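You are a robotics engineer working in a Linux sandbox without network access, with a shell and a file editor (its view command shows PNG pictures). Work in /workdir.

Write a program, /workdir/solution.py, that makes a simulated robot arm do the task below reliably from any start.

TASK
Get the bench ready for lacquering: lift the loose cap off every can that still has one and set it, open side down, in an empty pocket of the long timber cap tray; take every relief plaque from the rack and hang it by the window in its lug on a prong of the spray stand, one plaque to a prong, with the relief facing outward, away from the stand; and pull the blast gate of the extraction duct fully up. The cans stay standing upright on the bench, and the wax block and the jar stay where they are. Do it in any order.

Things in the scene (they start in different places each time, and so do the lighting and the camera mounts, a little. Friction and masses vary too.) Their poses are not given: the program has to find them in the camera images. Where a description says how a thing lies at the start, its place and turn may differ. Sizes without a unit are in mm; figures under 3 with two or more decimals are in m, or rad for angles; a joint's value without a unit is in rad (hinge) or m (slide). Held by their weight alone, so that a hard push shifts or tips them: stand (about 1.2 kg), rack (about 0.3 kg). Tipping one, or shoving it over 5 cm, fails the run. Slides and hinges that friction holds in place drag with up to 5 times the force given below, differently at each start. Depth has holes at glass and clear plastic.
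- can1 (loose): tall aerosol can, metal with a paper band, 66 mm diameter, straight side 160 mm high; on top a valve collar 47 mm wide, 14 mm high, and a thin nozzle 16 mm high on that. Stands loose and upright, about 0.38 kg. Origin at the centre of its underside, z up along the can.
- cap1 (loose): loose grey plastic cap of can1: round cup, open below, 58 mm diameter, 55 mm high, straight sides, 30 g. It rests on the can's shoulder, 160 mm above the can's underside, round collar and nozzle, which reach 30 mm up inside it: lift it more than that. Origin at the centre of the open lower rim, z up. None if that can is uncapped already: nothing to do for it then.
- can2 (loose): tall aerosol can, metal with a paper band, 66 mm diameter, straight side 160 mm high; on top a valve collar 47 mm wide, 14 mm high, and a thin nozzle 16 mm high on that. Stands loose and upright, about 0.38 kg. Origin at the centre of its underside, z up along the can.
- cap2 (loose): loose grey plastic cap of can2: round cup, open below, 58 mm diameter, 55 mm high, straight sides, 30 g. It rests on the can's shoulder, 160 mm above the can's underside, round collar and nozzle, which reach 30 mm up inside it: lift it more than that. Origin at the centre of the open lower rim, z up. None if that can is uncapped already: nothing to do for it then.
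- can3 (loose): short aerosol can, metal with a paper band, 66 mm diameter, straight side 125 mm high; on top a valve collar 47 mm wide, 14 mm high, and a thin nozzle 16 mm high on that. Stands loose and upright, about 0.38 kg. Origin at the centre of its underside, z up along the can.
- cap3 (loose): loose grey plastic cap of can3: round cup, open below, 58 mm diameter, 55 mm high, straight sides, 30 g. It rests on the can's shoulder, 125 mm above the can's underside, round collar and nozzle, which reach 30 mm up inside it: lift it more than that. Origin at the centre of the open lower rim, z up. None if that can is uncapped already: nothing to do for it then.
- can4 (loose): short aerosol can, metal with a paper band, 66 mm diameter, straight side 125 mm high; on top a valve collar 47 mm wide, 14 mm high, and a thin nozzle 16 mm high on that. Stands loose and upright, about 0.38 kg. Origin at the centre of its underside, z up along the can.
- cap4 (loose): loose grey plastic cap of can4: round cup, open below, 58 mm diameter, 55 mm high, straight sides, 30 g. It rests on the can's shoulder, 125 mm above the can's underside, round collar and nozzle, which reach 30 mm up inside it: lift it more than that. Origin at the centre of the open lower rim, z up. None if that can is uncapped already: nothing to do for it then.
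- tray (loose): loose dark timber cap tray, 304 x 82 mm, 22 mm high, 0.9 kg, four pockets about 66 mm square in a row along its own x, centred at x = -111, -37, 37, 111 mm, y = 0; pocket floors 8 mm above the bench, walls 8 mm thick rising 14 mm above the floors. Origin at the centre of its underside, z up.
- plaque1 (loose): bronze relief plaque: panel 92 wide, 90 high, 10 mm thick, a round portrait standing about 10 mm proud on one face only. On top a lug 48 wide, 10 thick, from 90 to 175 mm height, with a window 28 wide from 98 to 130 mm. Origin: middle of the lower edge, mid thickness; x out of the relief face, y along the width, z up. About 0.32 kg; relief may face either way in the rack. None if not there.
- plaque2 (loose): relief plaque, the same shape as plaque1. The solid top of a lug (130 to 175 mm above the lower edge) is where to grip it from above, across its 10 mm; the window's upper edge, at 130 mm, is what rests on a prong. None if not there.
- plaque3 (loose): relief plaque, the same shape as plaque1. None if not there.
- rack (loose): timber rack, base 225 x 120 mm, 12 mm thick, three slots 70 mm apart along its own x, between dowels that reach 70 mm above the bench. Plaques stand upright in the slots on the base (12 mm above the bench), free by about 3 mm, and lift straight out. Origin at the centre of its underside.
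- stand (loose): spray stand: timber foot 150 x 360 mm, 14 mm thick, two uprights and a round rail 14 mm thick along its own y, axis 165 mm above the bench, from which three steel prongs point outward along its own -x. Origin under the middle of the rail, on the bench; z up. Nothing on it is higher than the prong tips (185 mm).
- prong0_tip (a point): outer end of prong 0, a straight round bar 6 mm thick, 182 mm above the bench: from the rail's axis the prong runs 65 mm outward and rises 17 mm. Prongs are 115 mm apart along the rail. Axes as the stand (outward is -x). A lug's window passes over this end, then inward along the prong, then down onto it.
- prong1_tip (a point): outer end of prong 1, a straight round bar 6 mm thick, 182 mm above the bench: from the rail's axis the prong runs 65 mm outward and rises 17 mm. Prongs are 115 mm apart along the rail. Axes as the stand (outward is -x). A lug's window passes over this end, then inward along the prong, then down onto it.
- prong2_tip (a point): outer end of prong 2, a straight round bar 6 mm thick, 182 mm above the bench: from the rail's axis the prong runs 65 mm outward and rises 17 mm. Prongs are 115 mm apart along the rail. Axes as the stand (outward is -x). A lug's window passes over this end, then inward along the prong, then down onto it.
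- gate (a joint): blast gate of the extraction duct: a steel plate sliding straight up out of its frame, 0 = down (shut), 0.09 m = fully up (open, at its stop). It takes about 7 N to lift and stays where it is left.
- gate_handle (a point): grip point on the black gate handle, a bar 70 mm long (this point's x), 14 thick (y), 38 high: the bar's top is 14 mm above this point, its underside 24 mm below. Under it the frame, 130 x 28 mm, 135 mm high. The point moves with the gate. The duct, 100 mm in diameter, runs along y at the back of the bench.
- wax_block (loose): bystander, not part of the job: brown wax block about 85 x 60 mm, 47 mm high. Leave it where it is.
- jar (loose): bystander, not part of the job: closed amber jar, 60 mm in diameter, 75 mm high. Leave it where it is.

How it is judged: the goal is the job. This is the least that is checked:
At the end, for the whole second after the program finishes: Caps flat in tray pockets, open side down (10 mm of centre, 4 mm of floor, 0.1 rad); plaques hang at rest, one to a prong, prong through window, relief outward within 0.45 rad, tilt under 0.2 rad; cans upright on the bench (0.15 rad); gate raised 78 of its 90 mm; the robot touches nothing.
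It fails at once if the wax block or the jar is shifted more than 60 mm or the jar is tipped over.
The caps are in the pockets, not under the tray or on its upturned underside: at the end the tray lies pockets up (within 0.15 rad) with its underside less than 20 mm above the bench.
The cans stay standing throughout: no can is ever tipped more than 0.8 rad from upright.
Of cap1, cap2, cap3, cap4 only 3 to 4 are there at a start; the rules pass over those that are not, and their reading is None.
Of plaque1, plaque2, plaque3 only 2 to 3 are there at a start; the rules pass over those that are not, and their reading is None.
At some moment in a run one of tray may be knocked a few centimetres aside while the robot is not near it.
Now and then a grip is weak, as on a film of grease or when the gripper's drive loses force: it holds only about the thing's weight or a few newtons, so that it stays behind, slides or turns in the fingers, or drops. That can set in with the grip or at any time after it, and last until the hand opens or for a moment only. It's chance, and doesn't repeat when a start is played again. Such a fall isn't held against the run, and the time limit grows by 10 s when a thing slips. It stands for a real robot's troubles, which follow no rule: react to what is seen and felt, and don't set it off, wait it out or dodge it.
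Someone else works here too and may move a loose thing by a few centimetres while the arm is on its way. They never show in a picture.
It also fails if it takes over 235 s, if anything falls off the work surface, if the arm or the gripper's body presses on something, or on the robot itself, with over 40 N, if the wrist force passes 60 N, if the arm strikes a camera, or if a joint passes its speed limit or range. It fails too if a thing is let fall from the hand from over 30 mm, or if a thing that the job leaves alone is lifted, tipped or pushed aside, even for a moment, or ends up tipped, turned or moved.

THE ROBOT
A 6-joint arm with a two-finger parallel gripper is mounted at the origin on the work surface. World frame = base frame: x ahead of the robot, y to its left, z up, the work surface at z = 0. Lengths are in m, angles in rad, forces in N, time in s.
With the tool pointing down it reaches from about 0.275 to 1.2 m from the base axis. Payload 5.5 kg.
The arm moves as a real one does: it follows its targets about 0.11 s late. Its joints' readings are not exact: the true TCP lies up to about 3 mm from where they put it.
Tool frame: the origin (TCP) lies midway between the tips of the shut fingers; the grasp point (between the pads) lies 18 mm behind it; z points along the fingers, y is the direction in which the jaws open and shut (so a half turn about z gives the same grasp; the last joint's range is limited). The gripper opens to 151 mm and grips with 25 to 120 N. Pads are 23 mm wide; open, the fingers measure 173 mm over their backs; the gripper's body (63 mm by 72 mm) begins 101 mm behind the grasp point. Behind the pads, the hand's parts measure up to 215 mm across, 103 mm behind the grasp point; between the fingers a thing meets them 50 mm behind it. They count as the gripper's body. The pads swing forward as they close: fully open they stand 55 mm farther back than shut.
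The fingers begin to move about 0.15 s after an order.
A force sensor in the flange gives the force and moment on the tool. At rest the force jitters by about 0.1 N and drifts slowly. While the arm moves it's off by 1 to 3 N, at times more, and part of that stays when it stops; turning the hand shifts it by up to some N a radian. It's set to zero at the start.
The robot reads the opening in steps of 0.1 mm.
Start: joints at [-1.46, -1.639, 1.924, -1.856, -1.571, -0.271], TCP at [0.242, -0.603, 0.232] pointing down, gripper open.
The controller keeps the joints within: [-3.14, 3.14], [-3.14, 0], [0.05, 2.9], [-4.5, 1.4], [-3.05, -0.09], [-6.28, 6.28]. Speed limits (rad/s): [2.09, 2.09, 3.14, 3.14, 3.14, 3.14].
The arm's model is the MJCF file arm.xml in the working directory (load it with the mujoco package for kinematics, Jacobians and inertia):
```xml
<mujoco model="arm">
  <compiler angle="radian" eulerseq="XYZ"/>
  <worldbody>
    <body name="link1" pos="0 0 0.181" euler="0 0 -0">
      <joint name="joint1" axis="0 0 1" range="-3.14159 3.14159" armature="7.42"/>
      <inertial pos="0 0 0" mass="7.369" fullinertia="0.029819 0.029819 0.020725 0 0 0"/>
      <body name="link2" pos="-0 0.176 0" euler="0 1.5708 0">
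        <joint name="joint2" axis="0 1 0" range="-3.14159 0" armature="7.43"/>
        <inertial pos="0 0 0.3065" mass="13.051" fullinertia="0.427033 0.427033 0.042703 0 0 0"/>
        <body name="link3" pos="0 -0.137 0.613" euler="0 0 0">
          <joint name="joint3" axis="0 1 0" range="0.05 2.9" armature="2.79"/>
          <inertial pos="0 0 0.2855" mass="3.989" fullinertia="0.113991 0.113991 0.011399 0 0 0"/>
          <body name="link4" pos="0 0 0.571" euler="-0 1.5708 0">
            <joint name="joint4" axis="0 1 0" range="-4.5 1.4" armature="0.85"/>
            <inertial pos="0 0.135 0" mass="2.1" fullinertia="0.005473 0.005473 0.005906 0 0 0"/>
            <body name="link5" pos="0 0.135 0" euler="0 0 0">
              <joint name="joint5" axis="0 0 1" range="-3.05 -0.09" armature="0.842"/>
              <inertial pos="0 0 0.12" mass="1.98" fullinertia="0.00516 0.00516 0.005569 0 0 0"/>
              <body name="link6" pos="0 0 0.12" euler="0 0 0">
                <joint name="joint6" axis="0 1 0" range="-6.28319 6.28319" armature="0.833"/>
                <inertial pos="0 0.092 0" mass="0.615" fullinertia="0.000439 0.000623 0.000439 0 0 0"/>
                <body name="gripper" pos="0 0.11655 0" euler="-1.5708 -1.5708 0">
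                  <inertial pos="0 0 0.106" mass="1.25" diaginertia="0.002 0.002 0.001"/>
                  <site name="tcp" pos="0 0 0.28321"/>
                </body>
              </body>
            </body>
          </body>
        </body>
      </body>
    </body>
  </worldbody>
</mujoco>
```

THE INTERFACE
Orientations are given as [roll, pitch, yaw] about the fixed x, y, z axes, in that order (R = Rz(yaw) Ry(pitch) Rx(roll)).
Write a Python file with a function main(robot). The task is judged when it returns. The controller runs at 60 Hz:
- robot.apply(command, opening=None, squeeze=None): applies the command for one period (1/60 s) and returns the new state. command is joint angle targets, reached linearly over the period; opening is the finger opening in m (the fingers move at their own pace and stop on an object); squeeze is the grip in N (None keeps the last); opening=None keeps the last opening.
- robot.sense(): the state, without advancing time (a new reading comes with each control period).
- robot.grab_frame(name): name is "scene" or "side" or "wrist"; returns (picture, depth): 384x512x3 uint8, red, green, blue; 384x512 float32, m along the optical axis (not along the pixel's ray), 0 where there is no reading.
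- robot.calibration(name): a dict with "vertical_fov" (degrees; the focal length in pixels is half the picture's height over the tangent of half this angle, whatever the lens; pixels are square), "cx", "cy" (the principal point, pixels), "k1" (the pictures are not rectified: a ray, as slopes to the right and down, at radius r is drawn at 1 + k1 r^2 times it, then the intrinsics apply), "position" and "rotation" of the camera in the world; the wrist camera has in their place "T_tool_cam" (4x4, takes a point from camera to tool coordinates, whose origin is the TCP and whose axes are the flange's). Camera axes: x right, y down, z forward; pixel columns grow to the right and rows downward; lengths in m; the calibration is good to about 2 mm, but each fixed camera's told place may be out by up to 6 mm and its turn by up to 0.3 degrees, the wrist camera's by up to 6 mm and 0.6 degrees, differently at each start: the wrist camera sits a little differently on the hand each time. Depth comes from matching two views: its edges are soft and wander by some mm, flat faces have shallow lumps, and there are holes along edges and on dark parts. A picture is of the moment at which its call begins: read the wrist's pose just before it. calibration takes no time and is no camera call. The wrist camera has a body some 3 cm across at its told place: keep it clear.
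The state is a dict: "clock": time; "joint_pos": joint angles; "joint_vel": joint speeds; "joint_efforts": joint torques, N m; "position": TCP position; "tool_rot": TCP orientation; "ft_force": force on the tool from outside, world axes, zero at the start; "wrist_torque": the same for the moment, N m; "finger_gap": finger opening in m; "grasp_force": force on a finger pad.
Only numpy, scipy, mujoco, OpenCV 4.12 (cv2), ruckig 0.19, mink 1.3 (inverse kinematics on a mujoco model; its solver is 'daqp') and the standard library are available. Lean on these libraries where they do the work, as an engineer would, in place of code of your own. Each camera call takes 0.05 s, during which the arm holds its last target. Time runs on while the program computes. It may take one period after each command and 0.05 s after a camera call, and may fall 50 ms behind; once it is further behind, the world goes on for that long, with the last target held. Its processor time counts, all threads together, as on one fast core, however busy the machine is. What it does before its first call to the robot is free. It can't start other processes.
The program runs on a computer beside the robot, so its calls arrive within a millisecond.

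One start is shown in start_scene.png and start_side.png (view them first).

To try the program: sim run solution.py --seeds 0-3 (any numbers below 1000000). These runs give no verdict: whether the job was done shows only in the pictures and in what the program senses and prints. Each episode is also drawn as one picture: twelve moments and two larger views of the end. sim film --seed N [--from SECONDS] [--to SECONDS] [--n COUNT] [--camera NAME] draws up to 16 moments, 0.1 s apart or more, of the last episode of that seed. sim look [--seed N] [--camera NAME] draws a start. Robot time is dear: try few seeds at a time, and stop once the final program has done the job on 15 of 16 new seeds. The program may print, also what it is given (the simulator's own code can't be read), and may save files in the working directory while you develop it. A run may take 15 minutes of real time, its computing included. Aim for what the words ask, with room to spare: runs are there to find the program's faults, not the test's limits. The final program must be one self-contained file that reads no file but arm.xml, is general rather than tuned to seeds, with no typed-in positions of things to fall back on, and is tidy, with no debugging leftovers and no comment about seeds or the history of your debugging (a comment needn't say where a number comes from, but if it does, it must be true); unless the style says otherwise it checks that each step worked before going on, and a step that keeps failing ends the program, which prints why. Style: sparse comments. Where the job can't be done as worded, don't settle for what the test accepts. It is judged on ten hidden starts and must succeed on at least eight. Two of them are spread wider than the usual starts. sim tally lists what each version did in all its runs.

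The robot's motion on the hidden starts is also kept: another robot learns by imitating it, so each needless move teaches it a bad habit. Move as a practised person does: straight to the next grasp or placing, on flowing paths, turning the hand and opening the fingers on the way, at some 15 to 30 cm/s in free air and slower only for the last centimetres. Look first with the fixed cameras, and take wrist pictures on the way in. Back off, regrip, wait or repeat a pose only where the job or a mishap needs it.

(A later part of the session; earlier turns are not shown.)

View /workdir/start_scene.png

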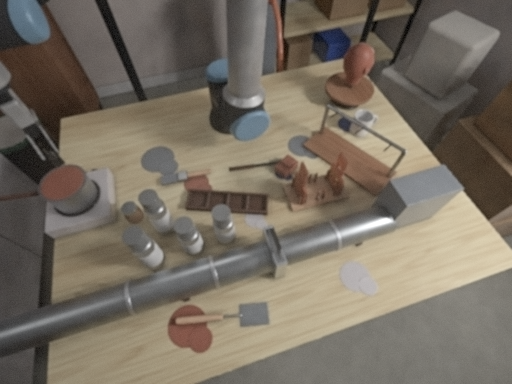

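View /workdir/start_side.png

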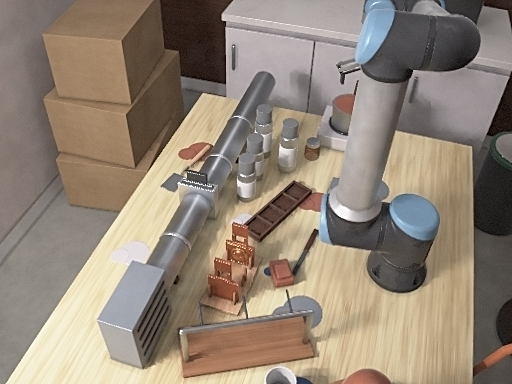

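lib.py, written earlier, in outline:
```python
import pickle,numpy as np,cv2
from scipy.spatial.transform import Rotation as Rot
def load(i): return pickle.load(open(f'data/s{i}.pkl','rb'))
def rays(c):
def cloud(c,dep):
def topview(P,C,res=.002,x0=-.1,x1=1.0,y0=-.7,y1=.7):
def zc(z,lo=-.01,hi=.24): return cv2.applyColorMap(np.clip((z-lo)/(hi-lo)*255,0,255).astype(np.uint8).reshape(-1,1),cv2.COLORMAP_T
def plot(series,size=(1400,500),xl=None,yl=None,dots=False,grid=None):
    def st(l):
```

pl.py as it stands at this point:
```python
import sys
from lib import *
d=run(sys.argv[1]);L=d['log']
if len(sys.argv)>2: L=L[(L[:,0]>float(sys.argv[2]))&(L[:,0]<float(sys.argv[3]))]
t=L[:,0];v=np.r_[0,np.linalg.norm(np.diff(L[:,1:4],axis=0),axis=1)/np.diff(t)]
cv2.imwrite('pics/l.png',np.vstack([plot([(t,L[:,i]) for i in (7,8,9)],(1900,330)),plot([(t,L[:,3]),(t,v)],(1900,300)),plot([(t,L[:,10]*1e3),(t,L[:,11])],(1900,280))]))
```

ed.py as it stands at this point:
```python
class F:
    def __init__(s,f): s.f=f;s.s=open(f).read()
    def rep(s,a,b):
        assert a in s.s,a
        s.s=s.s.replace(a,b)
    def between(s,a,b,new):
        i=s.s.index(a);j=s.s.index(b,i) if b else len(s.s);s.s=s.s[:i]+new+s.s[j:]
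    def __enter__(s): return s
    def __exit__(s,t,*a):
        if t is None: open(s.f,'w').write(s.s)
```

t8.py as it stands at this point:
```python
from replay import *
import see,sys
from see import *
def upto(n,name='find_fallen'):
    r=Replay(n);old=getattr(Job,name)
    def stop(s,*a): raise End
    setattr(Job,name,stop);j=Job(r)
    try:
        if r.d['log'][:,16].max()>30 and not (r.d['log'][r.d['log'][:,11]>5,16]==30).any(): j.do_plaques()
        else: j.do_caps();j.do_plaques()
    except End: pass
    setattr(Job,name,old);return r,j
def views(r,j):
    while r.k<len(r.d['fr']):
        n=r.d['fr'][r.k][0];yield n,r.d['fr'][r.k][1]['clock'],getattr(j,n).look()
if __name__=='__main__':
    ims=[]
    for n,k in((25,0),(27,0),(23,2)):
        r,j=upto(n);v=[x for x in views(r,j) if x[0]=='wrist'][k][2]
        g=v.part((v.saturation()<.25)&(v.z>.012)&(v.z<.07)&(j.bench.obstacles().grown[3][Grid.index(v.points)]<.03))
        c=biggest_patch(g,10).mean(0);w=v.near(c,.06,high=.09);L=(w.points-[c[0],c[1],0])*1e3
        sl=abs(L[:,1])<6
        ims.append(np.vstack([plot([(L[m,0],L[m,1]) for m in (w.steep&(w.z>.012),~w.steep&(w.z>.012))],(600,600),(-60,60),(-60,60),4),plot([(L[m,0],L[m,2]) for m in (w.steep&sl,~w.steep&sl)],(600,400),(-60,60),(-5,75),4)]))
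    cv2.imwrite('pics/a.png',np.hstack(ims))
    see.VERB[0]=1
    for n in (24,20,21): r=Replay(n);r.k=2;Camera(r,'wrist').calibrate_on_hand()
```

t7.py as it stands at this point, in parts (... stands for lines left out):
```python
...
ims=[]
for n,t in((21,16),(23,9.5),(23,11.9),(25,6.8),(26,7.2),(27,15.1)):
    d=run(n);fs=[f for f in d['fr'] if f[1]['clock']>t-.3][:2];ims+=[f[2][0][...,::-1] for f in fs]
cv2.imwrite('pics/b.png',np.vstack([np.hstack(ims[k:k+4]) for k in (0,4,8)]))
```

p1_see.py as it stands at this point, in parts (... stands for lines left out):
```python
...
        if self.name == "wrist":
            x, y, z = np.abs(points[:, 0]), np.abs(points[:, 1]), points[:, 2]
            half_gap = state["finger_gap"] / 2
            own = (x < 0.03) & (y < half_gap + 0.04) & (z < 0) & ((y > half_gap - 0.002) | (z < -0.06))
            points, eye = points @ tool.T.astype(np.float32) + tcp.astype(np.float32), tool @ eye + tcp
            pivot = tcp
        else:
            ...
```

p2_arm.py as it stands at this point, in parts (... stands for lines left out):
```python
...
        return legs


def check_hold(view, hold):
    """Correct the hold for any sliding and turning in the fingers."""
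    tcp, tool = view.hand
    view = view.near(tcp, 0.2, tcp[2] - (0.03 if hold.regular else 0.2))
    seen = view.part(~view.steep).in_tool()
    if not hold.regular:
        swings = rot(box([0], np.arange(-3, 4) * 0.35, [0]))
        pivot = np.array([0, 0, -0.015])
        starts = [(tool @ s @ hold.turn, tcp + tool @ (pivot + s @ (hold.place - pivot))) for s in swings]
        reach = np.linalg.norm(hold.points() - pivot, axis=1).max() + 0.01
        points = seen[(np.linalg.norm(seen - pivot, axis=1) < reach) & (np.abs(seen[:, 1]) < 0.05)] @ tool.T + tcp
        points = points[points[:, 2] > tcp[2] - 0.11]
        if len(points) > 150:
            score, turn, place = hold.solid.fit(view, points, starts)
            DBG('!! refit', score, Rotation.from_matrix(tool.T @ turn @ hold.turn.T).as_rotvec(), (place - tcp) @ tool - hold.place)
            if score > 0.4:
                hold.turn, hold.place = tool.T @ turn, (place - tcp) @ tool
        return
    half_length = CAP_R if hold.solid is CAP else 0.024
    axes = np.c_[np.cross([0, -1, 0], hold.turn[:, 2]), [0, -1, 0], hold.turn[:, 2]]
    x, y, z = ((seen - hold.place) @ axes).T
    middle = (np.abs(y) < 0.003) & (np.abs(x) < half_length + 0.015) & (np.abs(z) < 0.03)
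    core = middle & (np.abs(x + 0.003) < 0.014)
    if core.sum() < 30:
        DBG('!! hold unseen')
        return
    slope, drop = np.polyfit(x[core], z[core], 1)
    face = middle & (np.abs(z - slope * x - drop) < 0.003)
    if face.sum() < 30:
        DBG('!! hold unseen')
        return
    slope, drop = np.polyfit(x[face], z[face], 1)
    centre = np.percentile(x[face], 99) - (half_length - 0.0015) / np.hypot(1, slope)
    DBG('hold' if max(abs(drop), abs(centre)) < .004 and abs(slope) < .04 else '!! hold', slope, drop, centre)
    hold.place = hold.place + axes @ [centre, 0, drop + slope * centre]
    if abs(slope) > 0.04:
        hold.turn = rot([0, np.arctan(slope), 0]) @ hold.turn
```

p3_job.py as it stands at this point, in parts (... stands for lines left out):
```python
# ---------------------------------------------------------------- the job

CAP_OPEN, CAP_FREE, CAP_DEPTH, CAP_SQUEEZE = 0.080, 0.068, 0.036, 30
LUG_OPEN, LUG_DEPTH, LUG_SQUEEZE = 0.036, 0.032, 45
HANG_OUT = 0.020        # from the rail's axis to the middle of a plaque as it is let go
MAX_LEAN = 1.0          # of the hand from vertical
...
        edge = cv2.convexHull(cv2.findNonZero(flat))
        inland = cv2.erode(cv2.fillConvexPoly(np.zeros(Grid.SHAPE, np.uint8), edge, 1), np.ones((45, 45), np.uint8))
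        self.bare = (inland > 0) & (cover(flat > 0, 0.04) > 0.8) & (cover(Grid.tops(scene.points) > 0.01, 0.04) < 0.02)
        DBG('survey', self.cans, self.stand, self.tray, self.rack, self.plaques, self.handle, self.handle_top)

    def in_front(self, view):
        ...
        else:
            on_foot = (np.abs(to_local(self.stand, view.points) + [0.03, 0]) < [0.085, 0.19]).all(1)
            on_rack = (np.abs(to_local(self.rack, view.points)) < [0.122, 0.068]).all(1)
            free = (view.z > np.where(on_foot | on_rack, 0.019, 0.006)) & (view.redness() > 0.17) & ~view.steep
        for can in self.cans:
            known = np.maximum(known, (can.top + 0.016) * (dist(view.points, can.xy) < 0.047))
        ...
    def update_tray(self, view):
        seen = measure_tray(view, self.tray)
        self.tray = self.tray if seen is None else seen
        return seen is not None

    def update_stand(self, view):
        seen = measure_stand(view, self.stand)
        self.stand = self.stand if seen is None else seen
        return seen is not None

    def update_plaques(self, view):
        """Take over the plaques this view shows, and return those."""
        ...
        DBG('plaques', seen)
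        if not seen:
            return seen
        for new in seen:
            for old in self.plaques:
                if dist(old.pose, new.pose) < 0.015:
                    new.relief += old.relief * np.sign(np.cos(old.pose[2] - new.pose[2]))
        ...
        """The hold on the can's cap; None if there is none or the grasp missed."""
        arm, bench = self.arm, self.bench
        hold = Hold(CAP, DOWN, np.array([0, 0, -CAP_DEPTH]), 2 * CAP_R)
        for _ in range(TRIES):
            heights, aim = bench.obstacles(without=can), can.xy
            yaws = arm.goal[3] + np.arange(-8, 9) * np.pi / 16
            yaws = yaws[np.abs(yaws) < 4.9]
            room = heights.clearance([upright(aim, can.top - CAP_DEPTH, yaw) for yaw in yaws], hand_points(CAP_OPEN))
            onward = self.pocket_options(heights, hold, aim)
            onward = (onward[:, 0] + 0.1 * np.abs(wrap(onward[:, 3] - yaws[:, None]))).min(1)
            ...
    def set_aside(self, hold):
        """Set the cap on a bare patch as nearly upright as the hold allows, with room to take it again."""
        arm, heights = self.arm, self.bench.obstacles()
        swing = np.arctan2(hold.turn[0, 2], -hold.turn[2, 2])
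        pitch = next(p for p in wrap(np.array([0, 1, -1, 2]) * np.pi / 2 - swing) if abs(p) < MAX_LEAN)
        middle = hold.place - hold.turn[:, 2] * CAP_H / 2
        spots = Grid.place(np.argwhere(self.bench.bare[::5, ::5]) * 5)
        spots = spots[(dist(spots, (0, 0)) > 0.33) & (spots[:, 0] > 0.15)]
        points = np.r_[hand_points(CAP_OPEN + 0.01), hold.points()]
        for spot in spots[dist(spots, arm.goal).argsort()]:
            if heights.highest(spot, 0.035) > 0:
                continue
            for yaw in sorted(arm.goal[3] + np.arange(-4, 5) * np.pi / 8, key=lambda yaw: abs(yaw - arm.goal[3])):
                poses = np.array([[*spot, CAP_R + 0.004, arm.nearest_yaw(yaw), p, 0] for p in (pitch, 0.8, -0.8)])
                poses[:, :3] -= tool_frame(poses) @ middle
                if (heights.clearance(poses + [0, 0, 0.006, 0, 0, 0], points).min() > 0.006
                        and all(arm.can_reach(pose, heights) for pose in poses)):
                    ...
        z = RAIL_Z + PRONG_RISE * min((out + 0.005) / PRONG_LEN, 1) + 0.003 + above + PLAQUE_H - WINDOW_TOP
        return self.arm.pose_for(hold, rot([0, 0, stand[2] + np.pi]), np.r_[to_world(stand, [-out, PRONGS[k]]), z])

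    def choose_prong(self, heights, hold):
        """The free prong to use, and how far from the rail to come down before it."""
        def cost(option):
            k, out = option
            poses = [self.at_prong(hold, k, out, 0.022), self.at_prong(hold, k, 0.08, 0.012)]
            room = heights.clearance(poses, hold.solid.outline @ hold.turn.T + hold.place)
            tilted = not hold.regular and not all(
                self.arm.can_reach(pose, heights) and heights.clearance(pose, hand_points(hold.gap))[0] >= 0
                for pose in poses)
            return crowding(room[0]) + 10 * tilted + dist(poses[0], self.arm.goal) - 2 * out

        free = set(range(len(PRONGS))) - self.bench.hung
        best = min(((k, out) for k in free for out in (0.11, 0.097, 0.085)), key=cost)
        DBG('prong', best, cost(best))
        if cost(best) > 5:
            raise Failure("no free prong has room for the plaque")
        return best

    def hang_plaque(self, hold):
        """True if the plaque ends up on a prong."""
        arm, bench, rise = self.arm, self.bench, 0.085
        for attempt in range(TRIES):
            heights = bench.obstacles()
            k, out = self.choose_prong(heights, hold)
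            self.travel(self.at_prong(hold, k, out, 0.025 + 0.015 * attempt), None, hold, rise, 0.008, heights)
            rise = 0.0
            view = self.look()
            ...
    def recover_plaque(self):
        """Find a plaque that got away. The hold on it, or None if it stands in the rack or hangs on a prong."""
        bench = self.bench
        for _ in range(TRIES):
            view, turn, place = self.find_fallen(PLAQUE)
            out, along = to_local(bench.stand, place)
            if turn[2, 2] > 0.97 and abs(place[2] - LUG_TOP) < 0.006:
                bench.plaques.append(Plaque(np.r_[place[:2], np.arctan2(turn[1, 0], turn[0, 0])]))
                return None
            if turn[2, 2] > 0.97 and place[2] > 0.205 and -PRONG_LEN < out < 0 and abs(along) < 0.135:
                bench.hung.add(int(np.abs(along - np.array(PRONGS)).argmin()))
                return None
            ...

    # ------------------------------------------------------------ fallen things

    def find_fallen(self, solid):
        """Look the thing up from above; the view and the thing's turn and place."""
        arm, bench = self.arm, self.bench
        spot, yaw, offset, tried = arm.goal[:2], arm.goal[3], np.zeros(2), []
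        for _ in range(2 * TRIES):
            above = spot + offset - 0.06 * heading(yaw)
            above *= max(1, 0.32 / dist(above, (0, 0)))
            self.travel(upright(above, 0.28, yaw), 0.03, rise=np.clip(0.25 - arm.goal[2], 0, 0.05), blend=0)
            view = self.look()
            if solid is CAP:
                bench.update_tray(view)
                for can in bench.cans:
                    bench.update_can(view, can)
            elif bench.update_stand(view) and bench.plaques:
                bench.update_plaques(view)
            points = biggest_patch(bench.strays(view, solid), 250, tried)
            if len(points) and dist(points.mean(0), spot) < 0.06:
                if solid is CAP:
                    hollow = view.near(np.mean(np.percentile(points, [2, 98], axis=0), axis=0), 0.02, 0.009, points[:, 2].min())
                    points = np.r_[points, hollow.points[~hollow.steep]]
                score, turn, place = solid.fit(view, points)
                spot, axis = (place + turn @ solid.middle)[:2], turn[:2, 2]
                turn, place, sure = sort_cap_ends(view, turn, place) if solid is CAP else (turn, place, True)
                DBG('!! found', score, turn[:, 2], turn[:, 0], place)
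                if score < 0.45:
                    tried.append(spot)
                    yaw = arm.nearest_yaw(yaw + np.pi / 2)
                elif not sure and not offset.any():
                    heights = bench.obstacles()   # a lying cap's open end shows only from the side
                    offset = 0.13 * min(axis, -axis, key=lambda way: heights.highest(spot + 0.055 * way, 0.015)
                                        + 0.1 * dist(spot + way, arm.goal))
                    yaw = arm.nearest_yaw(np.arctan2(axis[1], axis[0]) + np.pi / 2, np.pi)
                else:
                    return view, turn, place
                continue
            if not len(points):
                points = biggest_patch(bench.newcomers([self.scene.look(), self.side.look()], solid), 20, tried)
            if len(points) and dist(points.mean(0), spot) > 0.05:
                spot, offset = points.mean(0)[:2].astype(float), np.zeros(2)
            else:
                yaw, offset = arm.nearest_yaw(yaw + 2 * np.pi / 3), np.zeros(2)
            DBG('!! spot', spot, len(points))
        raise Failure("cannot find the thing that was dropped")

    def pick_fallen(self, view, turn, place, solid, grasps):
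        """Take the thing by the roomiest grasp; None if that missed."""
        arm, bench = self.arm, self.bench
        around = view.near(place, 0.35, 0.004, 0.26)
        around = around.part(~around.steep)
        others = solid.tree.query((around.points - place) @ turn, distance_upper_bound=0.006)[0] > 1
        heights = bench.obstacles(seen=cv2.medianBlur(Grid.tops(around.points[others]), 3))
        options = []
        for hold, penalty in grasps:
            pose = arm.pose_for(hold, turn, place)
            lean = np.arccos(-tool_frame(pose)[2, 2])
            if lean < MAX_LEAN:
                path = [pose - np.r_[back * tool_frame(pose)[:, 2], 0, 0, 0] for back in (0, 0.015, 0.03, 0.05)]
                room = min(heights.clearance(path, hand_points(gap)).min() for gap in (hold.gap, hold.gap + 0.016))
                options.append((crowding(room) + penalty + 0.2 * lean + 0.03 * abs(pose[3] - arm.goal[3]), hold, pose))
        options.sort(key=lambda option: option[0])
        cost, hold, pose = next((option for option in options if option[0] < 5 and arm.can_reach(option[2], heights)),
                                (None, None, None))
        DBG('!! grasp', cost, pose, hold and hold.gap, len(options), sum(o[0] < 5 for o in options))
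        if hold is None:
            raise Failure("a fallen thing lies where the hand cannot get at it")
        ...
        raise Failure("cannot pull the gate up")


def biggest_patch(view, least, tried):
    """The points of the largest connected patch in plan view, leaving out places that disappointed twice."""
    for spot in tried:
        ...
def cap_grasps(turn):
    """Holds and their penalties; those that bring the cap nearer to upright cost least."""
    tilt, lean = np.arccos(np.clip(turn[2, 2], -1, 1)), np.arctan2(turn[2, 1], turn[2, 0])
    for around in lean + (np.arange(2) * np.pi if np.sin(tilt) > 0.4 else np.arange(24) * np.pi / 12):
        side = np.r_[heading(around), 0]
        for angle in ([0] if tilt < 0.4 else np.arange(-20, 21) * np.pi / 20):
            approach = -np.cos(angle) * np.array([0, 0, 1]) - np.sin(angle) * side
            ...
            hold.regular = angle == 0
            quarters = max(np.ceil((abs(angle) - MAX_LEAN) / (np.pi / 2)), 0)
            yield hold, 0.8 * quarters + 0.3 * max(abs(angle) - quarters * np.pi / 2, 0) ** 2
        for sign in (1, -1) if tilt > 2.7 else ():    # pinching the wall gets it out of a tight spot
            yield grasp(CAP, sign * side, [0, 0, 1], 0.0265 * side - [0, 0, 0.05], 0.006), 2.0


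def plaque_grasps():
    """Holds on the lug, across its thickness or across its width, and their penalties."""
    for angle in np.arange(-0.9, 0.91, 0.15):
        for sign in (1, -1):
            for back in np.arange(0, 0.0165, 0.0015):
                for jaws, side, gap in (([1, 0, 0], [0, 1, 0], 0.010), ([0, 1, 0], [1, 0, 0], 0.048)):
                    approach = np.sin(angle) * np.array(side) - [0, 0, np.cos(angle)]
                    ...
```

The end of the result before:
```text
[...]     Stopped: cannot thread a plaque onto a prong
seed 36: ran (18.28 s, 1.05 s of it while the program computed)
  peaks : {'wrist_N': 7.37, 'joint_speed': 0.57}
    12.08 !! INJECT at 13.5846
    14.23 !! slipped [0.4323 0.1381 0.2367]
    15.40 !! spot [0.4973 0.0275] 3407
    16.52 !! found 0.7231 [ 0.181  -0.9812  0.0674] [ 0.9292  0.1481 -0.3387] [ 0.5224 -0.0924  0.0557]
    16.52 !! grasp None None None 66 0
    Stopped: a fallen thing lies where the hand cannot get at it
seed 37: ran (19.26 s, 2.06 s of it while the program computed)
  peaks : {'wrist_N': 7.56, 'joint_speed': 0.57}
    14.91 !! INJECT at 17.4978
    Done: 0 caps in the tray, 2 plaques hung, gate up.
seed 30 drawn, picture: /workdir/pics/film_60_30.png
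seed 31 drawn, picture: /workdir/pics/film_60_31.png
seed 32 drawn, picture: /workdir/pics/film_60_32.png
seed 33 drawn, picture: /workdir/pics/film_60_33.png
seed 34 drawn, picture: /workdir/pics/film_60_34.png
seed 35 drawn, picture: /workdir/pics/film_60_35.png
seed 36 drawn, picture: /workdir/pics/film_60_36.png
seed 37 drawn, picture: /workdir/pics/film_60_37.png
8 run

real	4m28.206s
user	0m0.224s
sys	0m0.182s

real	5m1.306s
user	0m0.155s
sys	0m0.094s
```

```bash
cd /workdir; python - <<'E'
from lib import *
ims=[]
for n,t in((21,15.3),(24,21),(24,23),(25,8.2),(30,11.3),(31,8.8),(32,16.5),(32,18.2),(33,9.4),(33,15.3),(34,9.4),(34,11.4),(35,17.5),(35,15.4),(36,16.3),(36,15.2)):
    d=run(n);f=[f for f in d['fr'] if f[1]['clock']>t-.3 and f[0]=='wrist'][0];im=f[2][0][...,::-1].copy();cv2.putText(im,f"{n} {f[1]['clock']:.1f}",(5,20),0,.7,(0,255,255),2);ims.append(im)
cv2.imwrite('pics/b.png',np.vstack([np.hstack(ims[k:k+4]) for k in (0,4,8,12)]))
E
python pl.py 35 13 19
```

View /workdir/pics/b.png

View /workdir/pics/l.png

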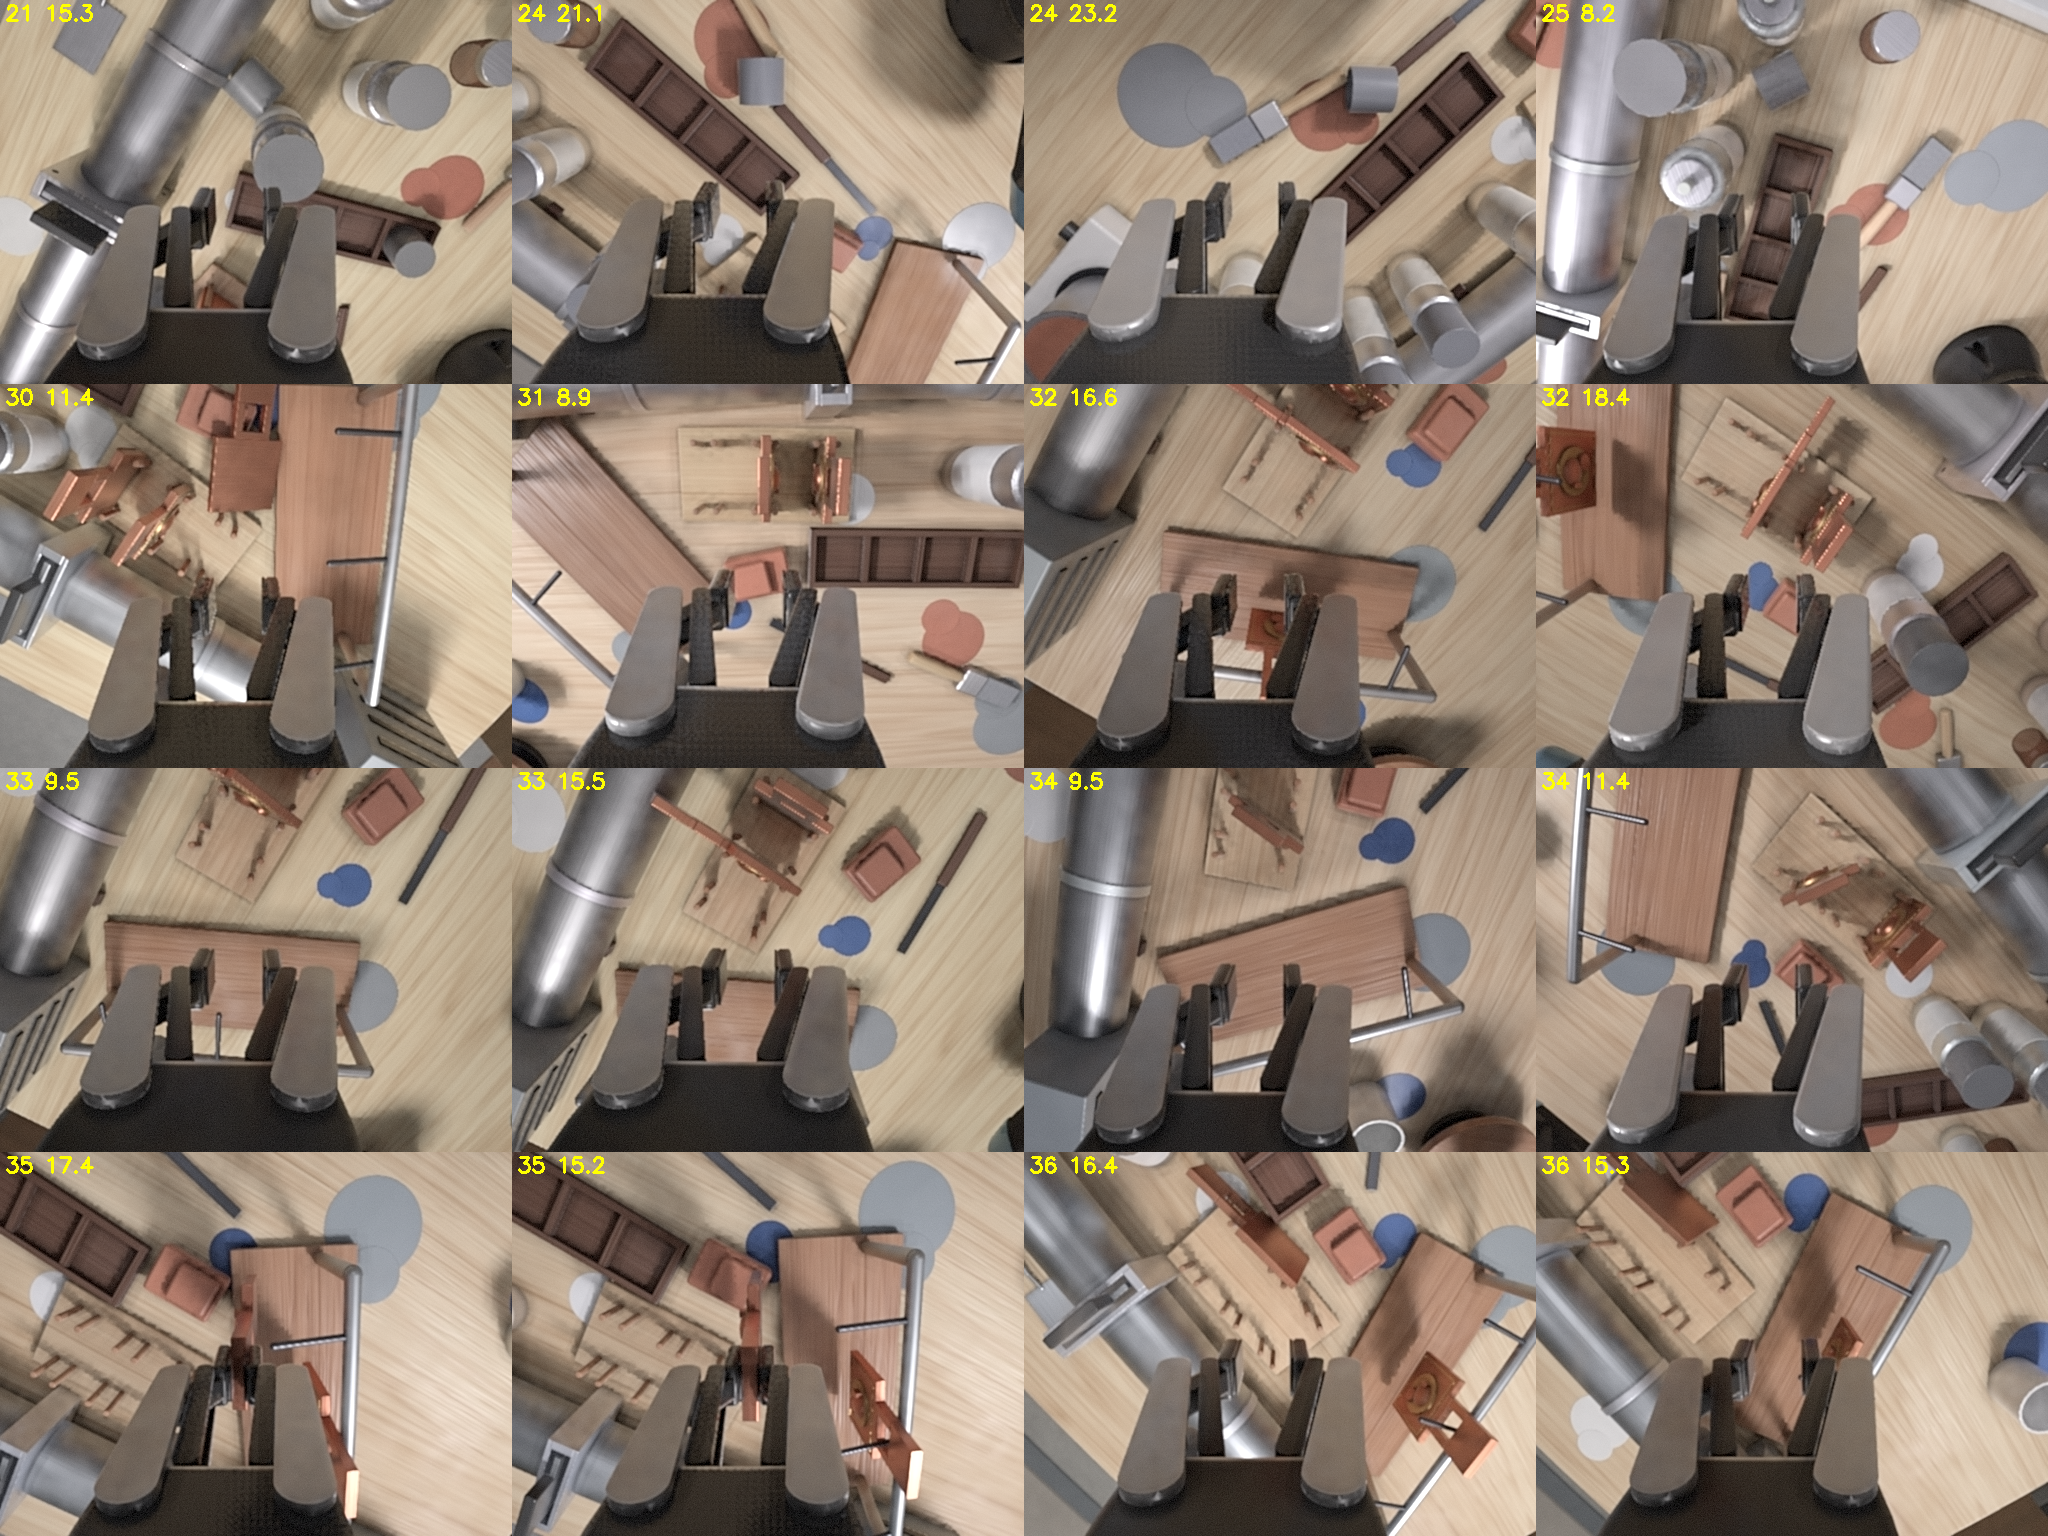

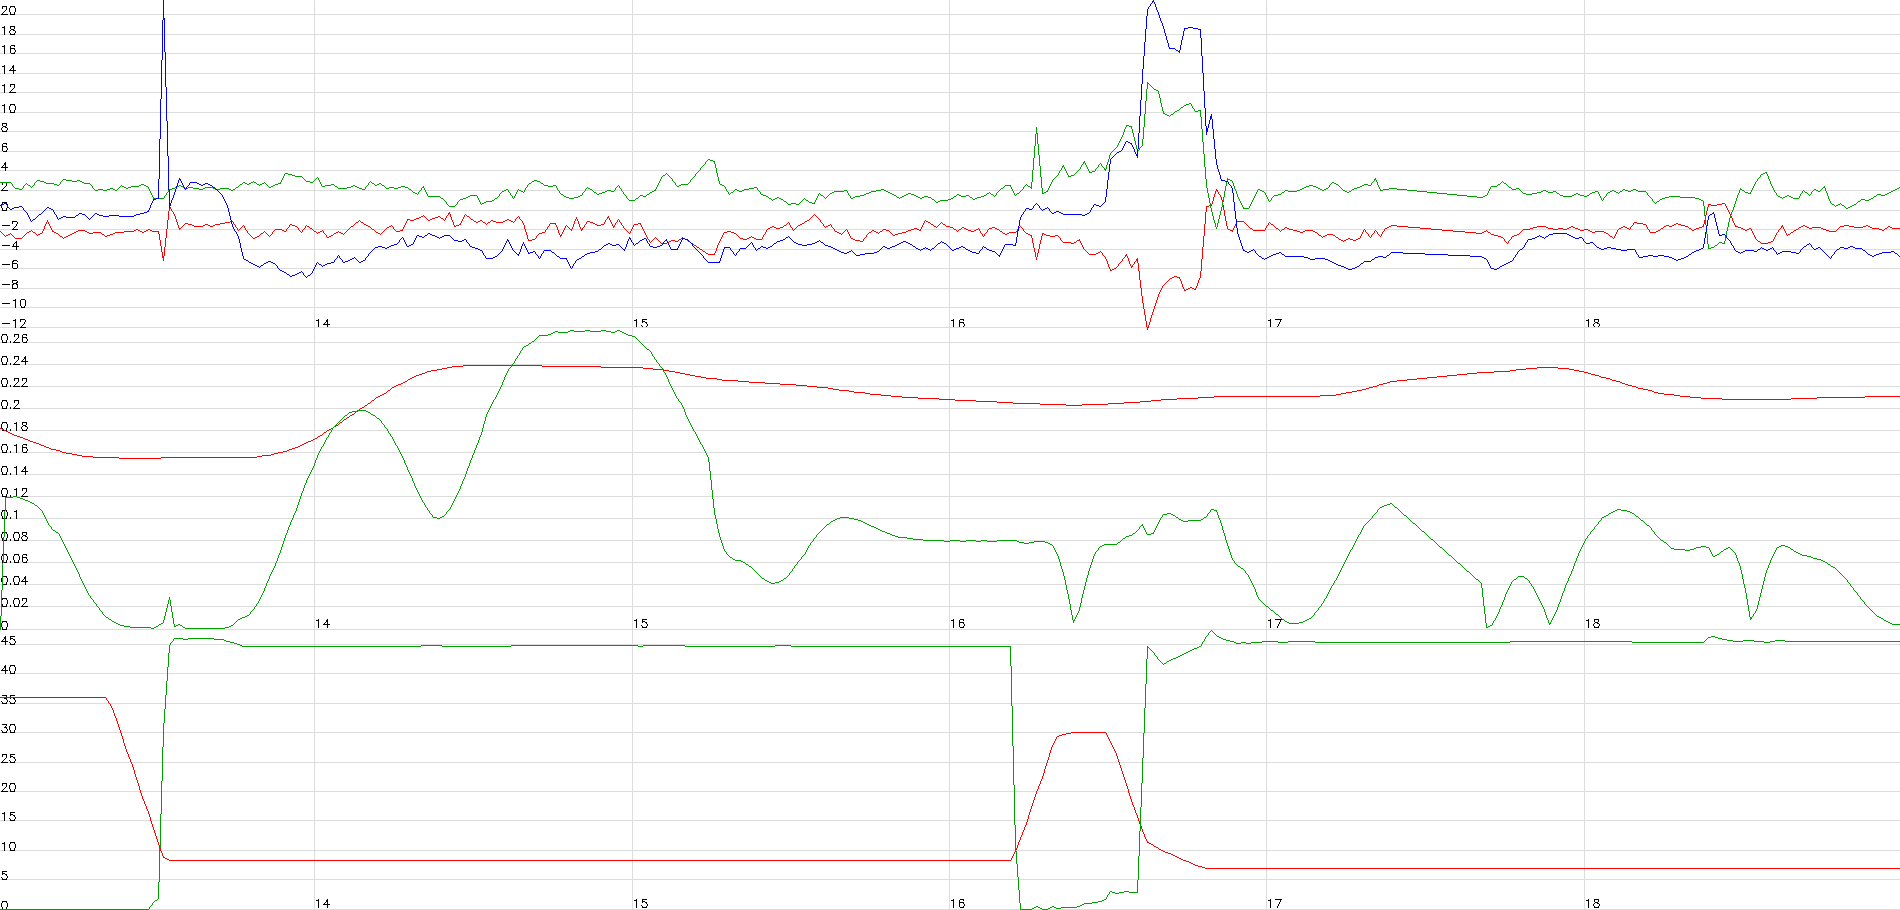

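```bash
cd /workdir; python - <<'E'
from ed import F
with F('p1_see.py') as f:
    f.rep('''            own = (x < 0.03) & (y < half_gap + 0.04) & (z < 0) & ((y > half_gap - 0.002) | (z < -0.06))
''','''            pads = (x < 0.017) & (y > half_gap - 0.001) & (y < half_gap + 0.03) & (z < 0)
            own = pads | ((x < 0.03) & (y < half_gap + 0.045) & (z < np.where(y > half_gap + 0.002, -0.03, -0.065)))
''')
with F('p2_arm.py') as f:
    f.between('def check_hold',None,'''def check_hold(view, hold):
    """Correct the hold for any sliding and turning in the fingers."""
    tcp, tool = view.hand
    if hold.regular and check_top_face(view.near(tcp, 0.07, tcp[2] - 0.03), hold):
        return
    pivot = np.array([0, 0, -0.015])
    view = view.near(tcp, 0.2)
    seen = view.part(~view.steep & (view.z > tcp[2] - (0.11 if hold.solid is PLAQUE else 0.045))).in_tool()
    reach = np.linalg.norm(hold.points() - pivot, axis=1).max() + 0.01
    seen = seen[(np.linalg.norm(seen - pivot, axis=1) < reach) & (np.abs(seen[:, 1]) < hold.gap)]
    if len(seen) > 100:
        starts = [(tool @ swing @ hold.turn, tcp + tool @ (pivot + swing @ (hold.place - pivot)) - [0, 0, slide])
                  for swing in rot(box([0], np.arange(-3, 4) * 0.3, [0])) for slide in (0, 0.02)]
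        score, turn, place = hold.solid.fit(view, seen @ tool.T + tcp, starts)
        DBG('!! refit', score, Rotation.from_matrix(tool.T @ turn @ hold.turn.T).as_rotvec(), (place - tcp) @ tool - hold.place)
        if score > 0.4:
            turn = tool.T @ turn
            before, after = (np.arctan2(axes[0, 2], -axes[2, 2]) for axes in (hold.turn, turn))
            hold.turn = rot([0, before - after, 0]) @ hold.turn
            hold.place = np.where([True, False, True], (place - tcp) @ tool, hold.place)


def check_top_face(view, hold):
    """Correct the hold from the top face between the fingers; False if that does not show plainly."""
    half_length = CAP_R if hold.solid is CAP else 0.024
    axes = np.c_[np.cross([0, -1, 0], hold.turn[:, 2]), [0, -1, 0], hold.turn[:, 2]]
    x, y, z = ((view.part(~view.steep).in_tool() - hold.place) @ axes).T
    middle = (np.abs(y) < 0.003) & (np.abs(x) < half_length + 0.015) & (z > -0.04) & (z < 0.02)
    face = middle & (np.abs(x) < 0.021)
    for _ in range(2):
        if face.sum() < 30 or np.ptp(x[face]) < 0.025:
            DBG('!! hold unseen')
            return False
        slope, drop = np.polyfit(x[face], z[face], 1)
        face = middle & (np.abs(z - slope * x - drop) < 0.003)
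    if face.sum() < 0.6 * middle.sum():
        DBG('!! hold unclear')
        return False
    centre = np.percentile(x[face], 99) - (half_length - 0.0015) / np.hypot(1, slope)
    DBG('hold' if max(abs(drop), abs(centre)) < .004 and abs(slope) < .04 else '!! hold', slope, drop, centre, face.sum(), middle.sum())
    hold.place = hold.place + axes @ [centre, 0, drop + slope * centre]
    if abs(slope) > 0.04:
        hold.turn = rot([0, np.arctan(slope), 0]) @ hold.turn
    return True


''')
with F('p3_job.py') as f:
    f.rep('0.036, 0.032, 45','0.036, 0.033, 45')
    f.between('        for new in seen:\n            for old','        return seen\n\n    def next_plaque','''        hidden, fresh = list(self.plaques), 0
        for new in seen:
            old = next((old for old in hidden if dist(old.pose, new.pose) < 0.025), None)
            if old:
                new.relief += old.relief * np.sign(np.cos(old.pose[2] - new.pose[2]))
                hidden.remove(old)
            fresh += old is None
        if fresh and hidden:
            sight = Sight(view, np.r_[self.rack[:2], LUG_TOP])
            moved = [old for old in hidden if sight.beyond(np.r_[old.pose[:2], LUG_TOP - 0.005][None])[0] > 0.02]
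            hidden = [old for old in hidden if old not in moved[:fresh]]
        self.plaques = (seen + hidden)[:len(PRONGS) - len(self.hung)]
        turn = np.array([wrap(plaque.pose[2] - self.rack[2], np.pi) for plaque in seen])
        shift = to_local(self.rack, [plaque.pose[:2] for plaque in seen])
        shift[:, 0] = wrap(shift[:, 0], SLOTS[2])
        if (in_slot := np.abs(turn) < 0.25).any():
            self.rack = np.r_[to_world(self.rack, shift[in_slot].mean(0)), self.rack[2] + turn[in_slot].mean()]
''')
    f.rep('''            free = (view.z > np.where(on_foot | on_rack, 0.019, 0.006)) & (view.redness() > 0.17) & ~view.steep''','''            floor = np.maximum(0.013 * (on_foot | on_rack), self.litter[Grid.index(view.points)] * ~on_foot * ~on_rack)
            free = (view.z > floor + 0.006) & (view.redness() > 0.17) & ~view.steep''')
    f.rep("        DBG('survey'","        self.litter = 0.02 * (cover(Grid.tops(scene.points[scene.z < 0.03]) > 0.009, 0.012) > 0.15)\n        DBG('survey'")
    # prong choice usable as a test
    f.between('    def choose_prong','    def hang_plaque','''    def choose_prong(self, heights, hold):
        """The free prong to use and how far from the rail to come down before it; None if there is no room."""
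        def cost(option):
            k, out = option
            poses = [self.at_prong(hold, k, out, 0.022), self.at_prong(hold, k, 0.08, 0.012)]
            if not hold.regular:
                poses.append(self.at_prong(hold, k, HANG_OUT, 0.012))
                if (slant(hold) > 1.45 or heights.clearance(poses, hand_points(hold.gap + 0.02)).min() < 0
                        or not all(self.arm.can_reach(pose, heights) for pose in poses[::2])):
                    return np.inf
            return crowding(heights.clearance(poses[0], hold.points())[0]) + dist(poses[0], self.arm.goal) - 2 * out

        free = set(range(len(PRONGS))) - self.bench.hung
        least, best = min((cost((k, out)), (k, out)) for k in free for out in (0.11, 0.097, 0.085))
        DBG('prong', best, least)
        return best if least < 5 else None

''')
    f.rep('''            k, out = self.choose_prong(heights, hold)
''','''            if not (choice := self.choose_prong(heights, hold)):
                raise Failure("no free prong has room for the plaque")
            k, out = choice
''')
    f.rep('''        for _ in range(TRIES):
            view, turn, place = self.find_fallen(PLAQUE)
''','''        for _ in range(TRIES):
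            if not (found := self.find_fallen(PLAQUE)):
                return None
            view, turn, place = found
''')
    f.between('            if turn[2, 2] > 0.97 and abs(place[2] - LUG_TOP)','            if turn[2, 2] > 0.97 and place[2] > 0.205','')
    f.between('    def find_fallen','    def pick_fallen','''    def find_fallen(self, solid):
        """Look the thing up from above: the view and its turn and place. None if it is back in the rack."""
        arm, bench = self.arm, self.bench
        spot, yaw, tried, racked = arm.goal[:2], arm.goal[3], [], len(bench.plaques)
        eye, side_views = spot, []
        for _ in range(2 * TRIES):
            above = eye - 0.06 * heading(yaw)
            above *= max(1, 0.32 / dist(above, (0, 0)))
            self.travel(upright(above, 0.28, yaw), 0.03, rise=np.clip(0.25 - arm.goal[2], 0, 0.05), blend=0)
            view = self.look()
            bench.update_tray(view)
            if solid is CAP:
                for can in bench.cans:
                    bench.update_can(view, can)
            else:
                bench.update_stand(view)
                bench.update_plaques(view)
                if len(bench.plaques) > racked:
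                    return None
            points = nearest_patch(bench.strays(view, solid), 250, spot, solid, tried)
            if not len(points):
                points = nearest_patch(bench.newcomers([self.scene.look(), self.side.look()], solid), 20, spot, solid, tried)
                if len(points) and dist(points.mean(0), eye) > 0.05:
                    eye = spot = points.mean(0)[:2]
                else:
                    eye, yaw = spot, arm.nearest_yaw(yaw + 2 * np.pi / 3)
                DBG('!! fixed', spot, len(points))
                continue
            if dist(points.mean(0), spot) > 0.06:
                eye, spot, side_views = points.mean(0)[:2], points.mean(0)[:2], []
                DBG('!! spot', spot, len(points))
                continue
            if solid is CAP:
                hollow = view.near(np.percentile(points, [2, 98], axis=0).mean(0), 0.02, 0.009, points[:, 2].min())
                score, turn, place = CAP.fit(view, np.r_[points, hollow.points[~hollow.steep]])
                turn, place, sure = sort_cap_ends(view, turn, place)
                way = 0.13 * turn[:2, 2] if abs(turn[2, 2]) < 0.5 else 0.08 * heading(yaw + np.pi / 2)
            else:
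                score, turn, place = PLAQUE.fit(view, points)
                sure = abs((view.eye - place) @ turn[:, 0]) > 0.1
                way = 0.19 * np.linalg.eigh(np.cov(points[:, :2].T))[1][:, 0]
            DBG('!! found', score, sure, turn[:, 2], turn[:, 0], place)
            if score > (0.45 if solid is CAP else 0.6) and (sure or side_views):
                return view, turn, place
            spot = points.mean(0)[:2]
            if not side_views:
                heights = bench.obstacles()
                side_views = sorted([way, -way], key=lambda way: heights.highest(spot + 0.4 * way, 0.015)
                                    + 0.1 * dist(spot + way, arm.goal)) + [0 * way]
                tried.append(spot)
            eye = spot + side_views.pop(0)
            yaw = arm.nearest_yaw(np.arctan2(way[1], way[0]) + np.pi / 2, np.pi)
        raise Failure("cannot find the thing that was dropped")

''')
    f.between('def biggest_patch','def slant','''def nearest_patch(view, least, spot, solid, tried):
    """The points of a connected patch in plan view that could be the solid, and is large and near the spot."""
    cells = Grid.index(view.points)
    mask = np.zeros(Grid.SHAPE, np.uint8)
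    mask[cells] = 1
    labels = cv2.connectedComponents(cv2.dilate(mask, Grid.disc(0.008 if solid is CAP else 0.016)))[1][cells]
    patches = [view.points[labels == label].astype(float) for label in np.flatnonzero(np.bincount(labels) >= least)]
    patches = [patch for patch in patches if sum(dist(patch.mean(0), place) < 0.04 for place in tried) < 2
               and np.ptp(patch[:, :2], axis=0).max() < (0.11 if solid is CAP else 0.3)
               and dist(patch.mean(0), spot) < (0.6 if solid is CAP else 0.25)]
    return max(patches, key=lambda patch: np.sqrt(len(patch)) / (0.05 + dist(patch.mean(0), spot)), default=[])


''')
    f.rep('''        cost, hold, pose = next((option for option in options if option[0] < 5 and arm.can_reach(option[2], heights)),
                                (None, None, None))
''','''        cost, hold, pose = next((option for option in options if option[0] < 5 and arm.can_reach(option[2], heights)
                                 and (solid is CAP or self.choose_prong(heights, option[1]))), (None, None, None))
''')
    f.rep('np.arange(-0.9, 0.91, 0.15):','np.arange(-1.35, 1.36, 0.15):')
    f.rep("for back in np.arange(0, 0.0165, 0.0015):","for back in np.arange(0, 0.019, 0.002):")
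    f.rep('''    for around in lean + (np.arange(2) * np.pi if np.sin(tilt) > 0.4 else np.arange(24) * np.pi / 12):
''','''    lying = np.sin(tilt) > 0.4
    for around in lean + (np.add.outer([0, np.pi], [0, -0.25, 0.25]).ravel() if lying else np.arange(24) * np.pi / 12):
''')
    f.rep('''        for sign in (1, -1) if tilt > 2.7 else ():    # pinching the wall gets it out of a tight spot
            yield grasp(CAP, sign * side, [0, 0, 1], 0.0265 * side - [0, 0, 0.05], 0.006), 2.0
''','''        for sign in (1, -1):    # by the wall, or from end to end, it comes out of a tight spot
            if tilt > 2.7:
                yield grasp(CAP, sign * side, [0, 0, 1], 0.0265 * side - [0, 0, 0.05], 0.006), 2.0
            elif lying:
                yield grasp(CAP, [0, 0, sign], -side, 0.014 * side - [0, 0, CAP_H / 2], CAP_H), 2.0
''')
    f.between('        swing = np.arctan2(hold.turn[0, 2]','        middle = hold.place','''        endwise = abs(hold.turn[1, 2]) > 0.7
        swing = 0 if endwise else np.arctan2(hold.turn[0, 2], -hold.turn[2, 2])
        pitch = next(p for p in wrap(np.array([0, 1, -1, 2]) * np.pi / 2 - swing) if abs(p) < MAX_LEAN)
''')
    f.rep('''                poses = np.array([[*spot, CAP_R + 0.004, arm.nearest_yaw(yaw), p, 0] for p in (pitch, 0.8, -0.8)])
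''','''                poses = np.array([[*spot, CAP_R + 0.004, arm.nearest_yaw(yaw + turn), lean, 0] for turn, lean in
                                  ((0, pitch), (endwise * np.pi / 2, 0.8), (endwise * np.pi / 2, -0.8))])
''')
    f.rep('''        points = np.r_[hand_points(CAP_OPEN + 0.01), hold.points()]''','''        points = hand_points(CAP_OPEN + 0.01)''')
with F('dev_tail.py') as f: f.rep("        oo=o\n","        oo=o\n")
E
sh mk.sh; cat > t11.py <<'E'
from t8 import *
see.VERB[0]=0
for n in (35,32,37,27):
    d=run(n);r=Replay(n);r.k=2;w=Camera(r,'wrist');w.calibrate_on_hand()
    for k,(name,s,f) in enumerate(d['fr']):
        if name=='wrist' and s['grasp_force']>20:
            r.k=k;v=w.look();pl=s['finger_gap']<.02
            for reg in (True,False):
                h=Hold(PLAQUE,DOWN@rot([0,0,np.pi/2]),np.array([0,0,-.032]),.01,reg) if pl else Hold(CAP,DOWN,np.array([0,0,-.036]),.058,reg)
                see.DBG=lambda *a: print('     ',*a) if a[0]!='solid' else 0
                check_hold(v,h);print(n,round(s['clock'],1),reg,h.place,h.turn[:,2])
E
OMP_NUM_THREADS=1 python t11.py
```

```text
      hold -0.0011471420731483002 -0.0012853291993106515 -0.00013373035626143906 493 513
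35 7.8 True [-0.0001  0.     -0.0307] [ 0.  0. -1.]
      !! refit 0.7318768619662364 [-0.0064  0.022   0.0602] [-0.0003 -0.0033  0.0012]
35 7.8 False [-0.0003  0.     -0.0308] [-0.0218  0.     -0.9998]
      hold -0.0059503693915620055 -0.0008593885507717957 -0.0011539775206157454 514 534
35 15.2 True [-0.0012  0.     -0.0311] [ 0.  0. -1.]
      !! refit 0.8544201146067238 [ 0.0563 -0.064   0.001 ] [ 0.0022  0.0047 -0.0021]
35 15.2 False [ 0.0022  0.     -0.0341] [ 0.064   0.     -0.9979]
      !! hold -0.036565168588515336 -0.014398605401696296 -0.0009899897734026893 265 266
35 17.4 True [-0.001   0.     -0.0176] [ 0.  0. -1.]
      !! refit 0.759682224428997 [-0.0169 -0.0235 -0.0269] [-0.0003 -0.0002  0.0143]
35 17.4 False [-0.0003  0.     -0.0177] [ 0.0233  0.     -0.9997]
      !! hold -0.03694575383260193 -0.014415980299023808 -0.000997903811186196 239 244
35 19.4 True [-0.001   0.     -0.0176] [ 0.  0. -1.]
      !! refit 0.8033763654419066 [-0.0055 -0.0235 -0.0567] [-0.0015  0.0022  0.0142]
35 19.4 False [-0.0015  0.     -0.0178] [ 0.0233  0.     -0.9997]
      !! hold -0.03682937018304645 -0.014502155911845513 -0.0012372235449270054 257 271
35 21.4 True [-0.0012  0.     -0.0175] [ 0.  0. -1.]
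      !! refit 0.8232373386295928 [-0.0207 -0.0182 -0.0898] [-0.0019  0.0018  0.0142]
35 21.4 False [-0.0019  0.     -0.0178] [ 0.0172  0.     -0.9999]
      !! hold -0.030769799658322144 -0.01444737763468931 -0.0008473270622433443 270 283
35 23.6 True [-0.0008  0.     -0.0176] [ 0.  0. -1.]
      !! refit 0.8448899371069183 [ 0.0301 -0.0788 -0.0175] [0.0008 0.0044 0.0122]
35 23.6 False [ 0.0008  0.     -0.0198] [ 0.079   0.     -0.9969]
      cal 0.0012038186304832443 -0.0008772230260267744 323 477
      hold -0.005228620434199171 -0.0010571237895915927 -0.0006418928647628462 575 593
32 8.8 True [-0.0006  0.     -0.0309] [ 0.  0. -1.]
      !! refit 0.6812644819596161 [-0.0675 -0.3853  0.029 ] [ 0.0059 -0.005  -0.004 ]
32 8.8 False [ 0.0059  0.     -0.036 ] [ 0.3771  0.     -0.9262]
      cal -0.0005130189346044152 -0.001228574869348846 169 312
      hold -0.004301578041967748 -0.00034647267621359376 -0.0011512104309766395 521 538
37 9.4 True [-0.0012  0.     -0.0317] [ 0.  0. -1.]
      !! refit 0.8867924528301887 [0.0067 0.0141 0.0256] [-0.0018 -0.0003  0.0002]
37 9.4 False [-0.0018  0.     -0.0318] [-0.0142  0.     -0.9999]
      hold -0.0055980884594678875 -0.0002568769167105248 -0.0009193188355578336 514 544
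37 16.5 True [-0.0009  0.     -0.0317] [ 0.  0. -1.]
      !! refit 0.8212512413108242 [-0.0001  0.0112 -0.0048] [-0.0014 -0.0001  0.0001]
37 16.5 False [-0.0014  0.     -0.0319] [-0.0112  0.     -0.9999]
      cal 0.0012646752371161044 0.004388795648024399 233 340
      hold -0.00463841144416182 -0.00012659186749126156 1.0508106599232264e-05 961 975
27 6.8 True [ 0.      0.     -0.0359] [ 0.  0. -1.]
      !! refit 0.9681159420289855 [-0.003   0.0056 -0.0246] [-0.0027  0.0005  0.0002]
27 6.8 False [-0.0027  0.     -0.0358] [-0.0056  0.     -1.    ]
      hold -0.0003770269976611082 0.00010559036645178647 0.0004765352163690756 985 1006
27 17.5 True [ 0.0005  0.     -0.0361] [ 0.  0. -1.]
      !! refit 0.991304347826087 [-0.0013  0.0109  0.0204] [-0.0021 -0.0004 -0.0001]
27 17.5 False [-0.0021  0.     -0.0361] [-0.0109  0.     -0.9999]
      hold -0.0020649693479103948 0.0002648522379598761 0.00041543784781701565 972 1012
27 18.1 True [ 0.0004  0.     -0.0363] [ 0.  0. -1.]
      !! refit 0.9594202898550724 [ 0.0036  0.0089 -0.048 ] [-0.0016  0.0006 -0.0002]
27 18.1 False [-0.0016  0.     -0.0362] [-0.0088  0.     -1.    ]
```

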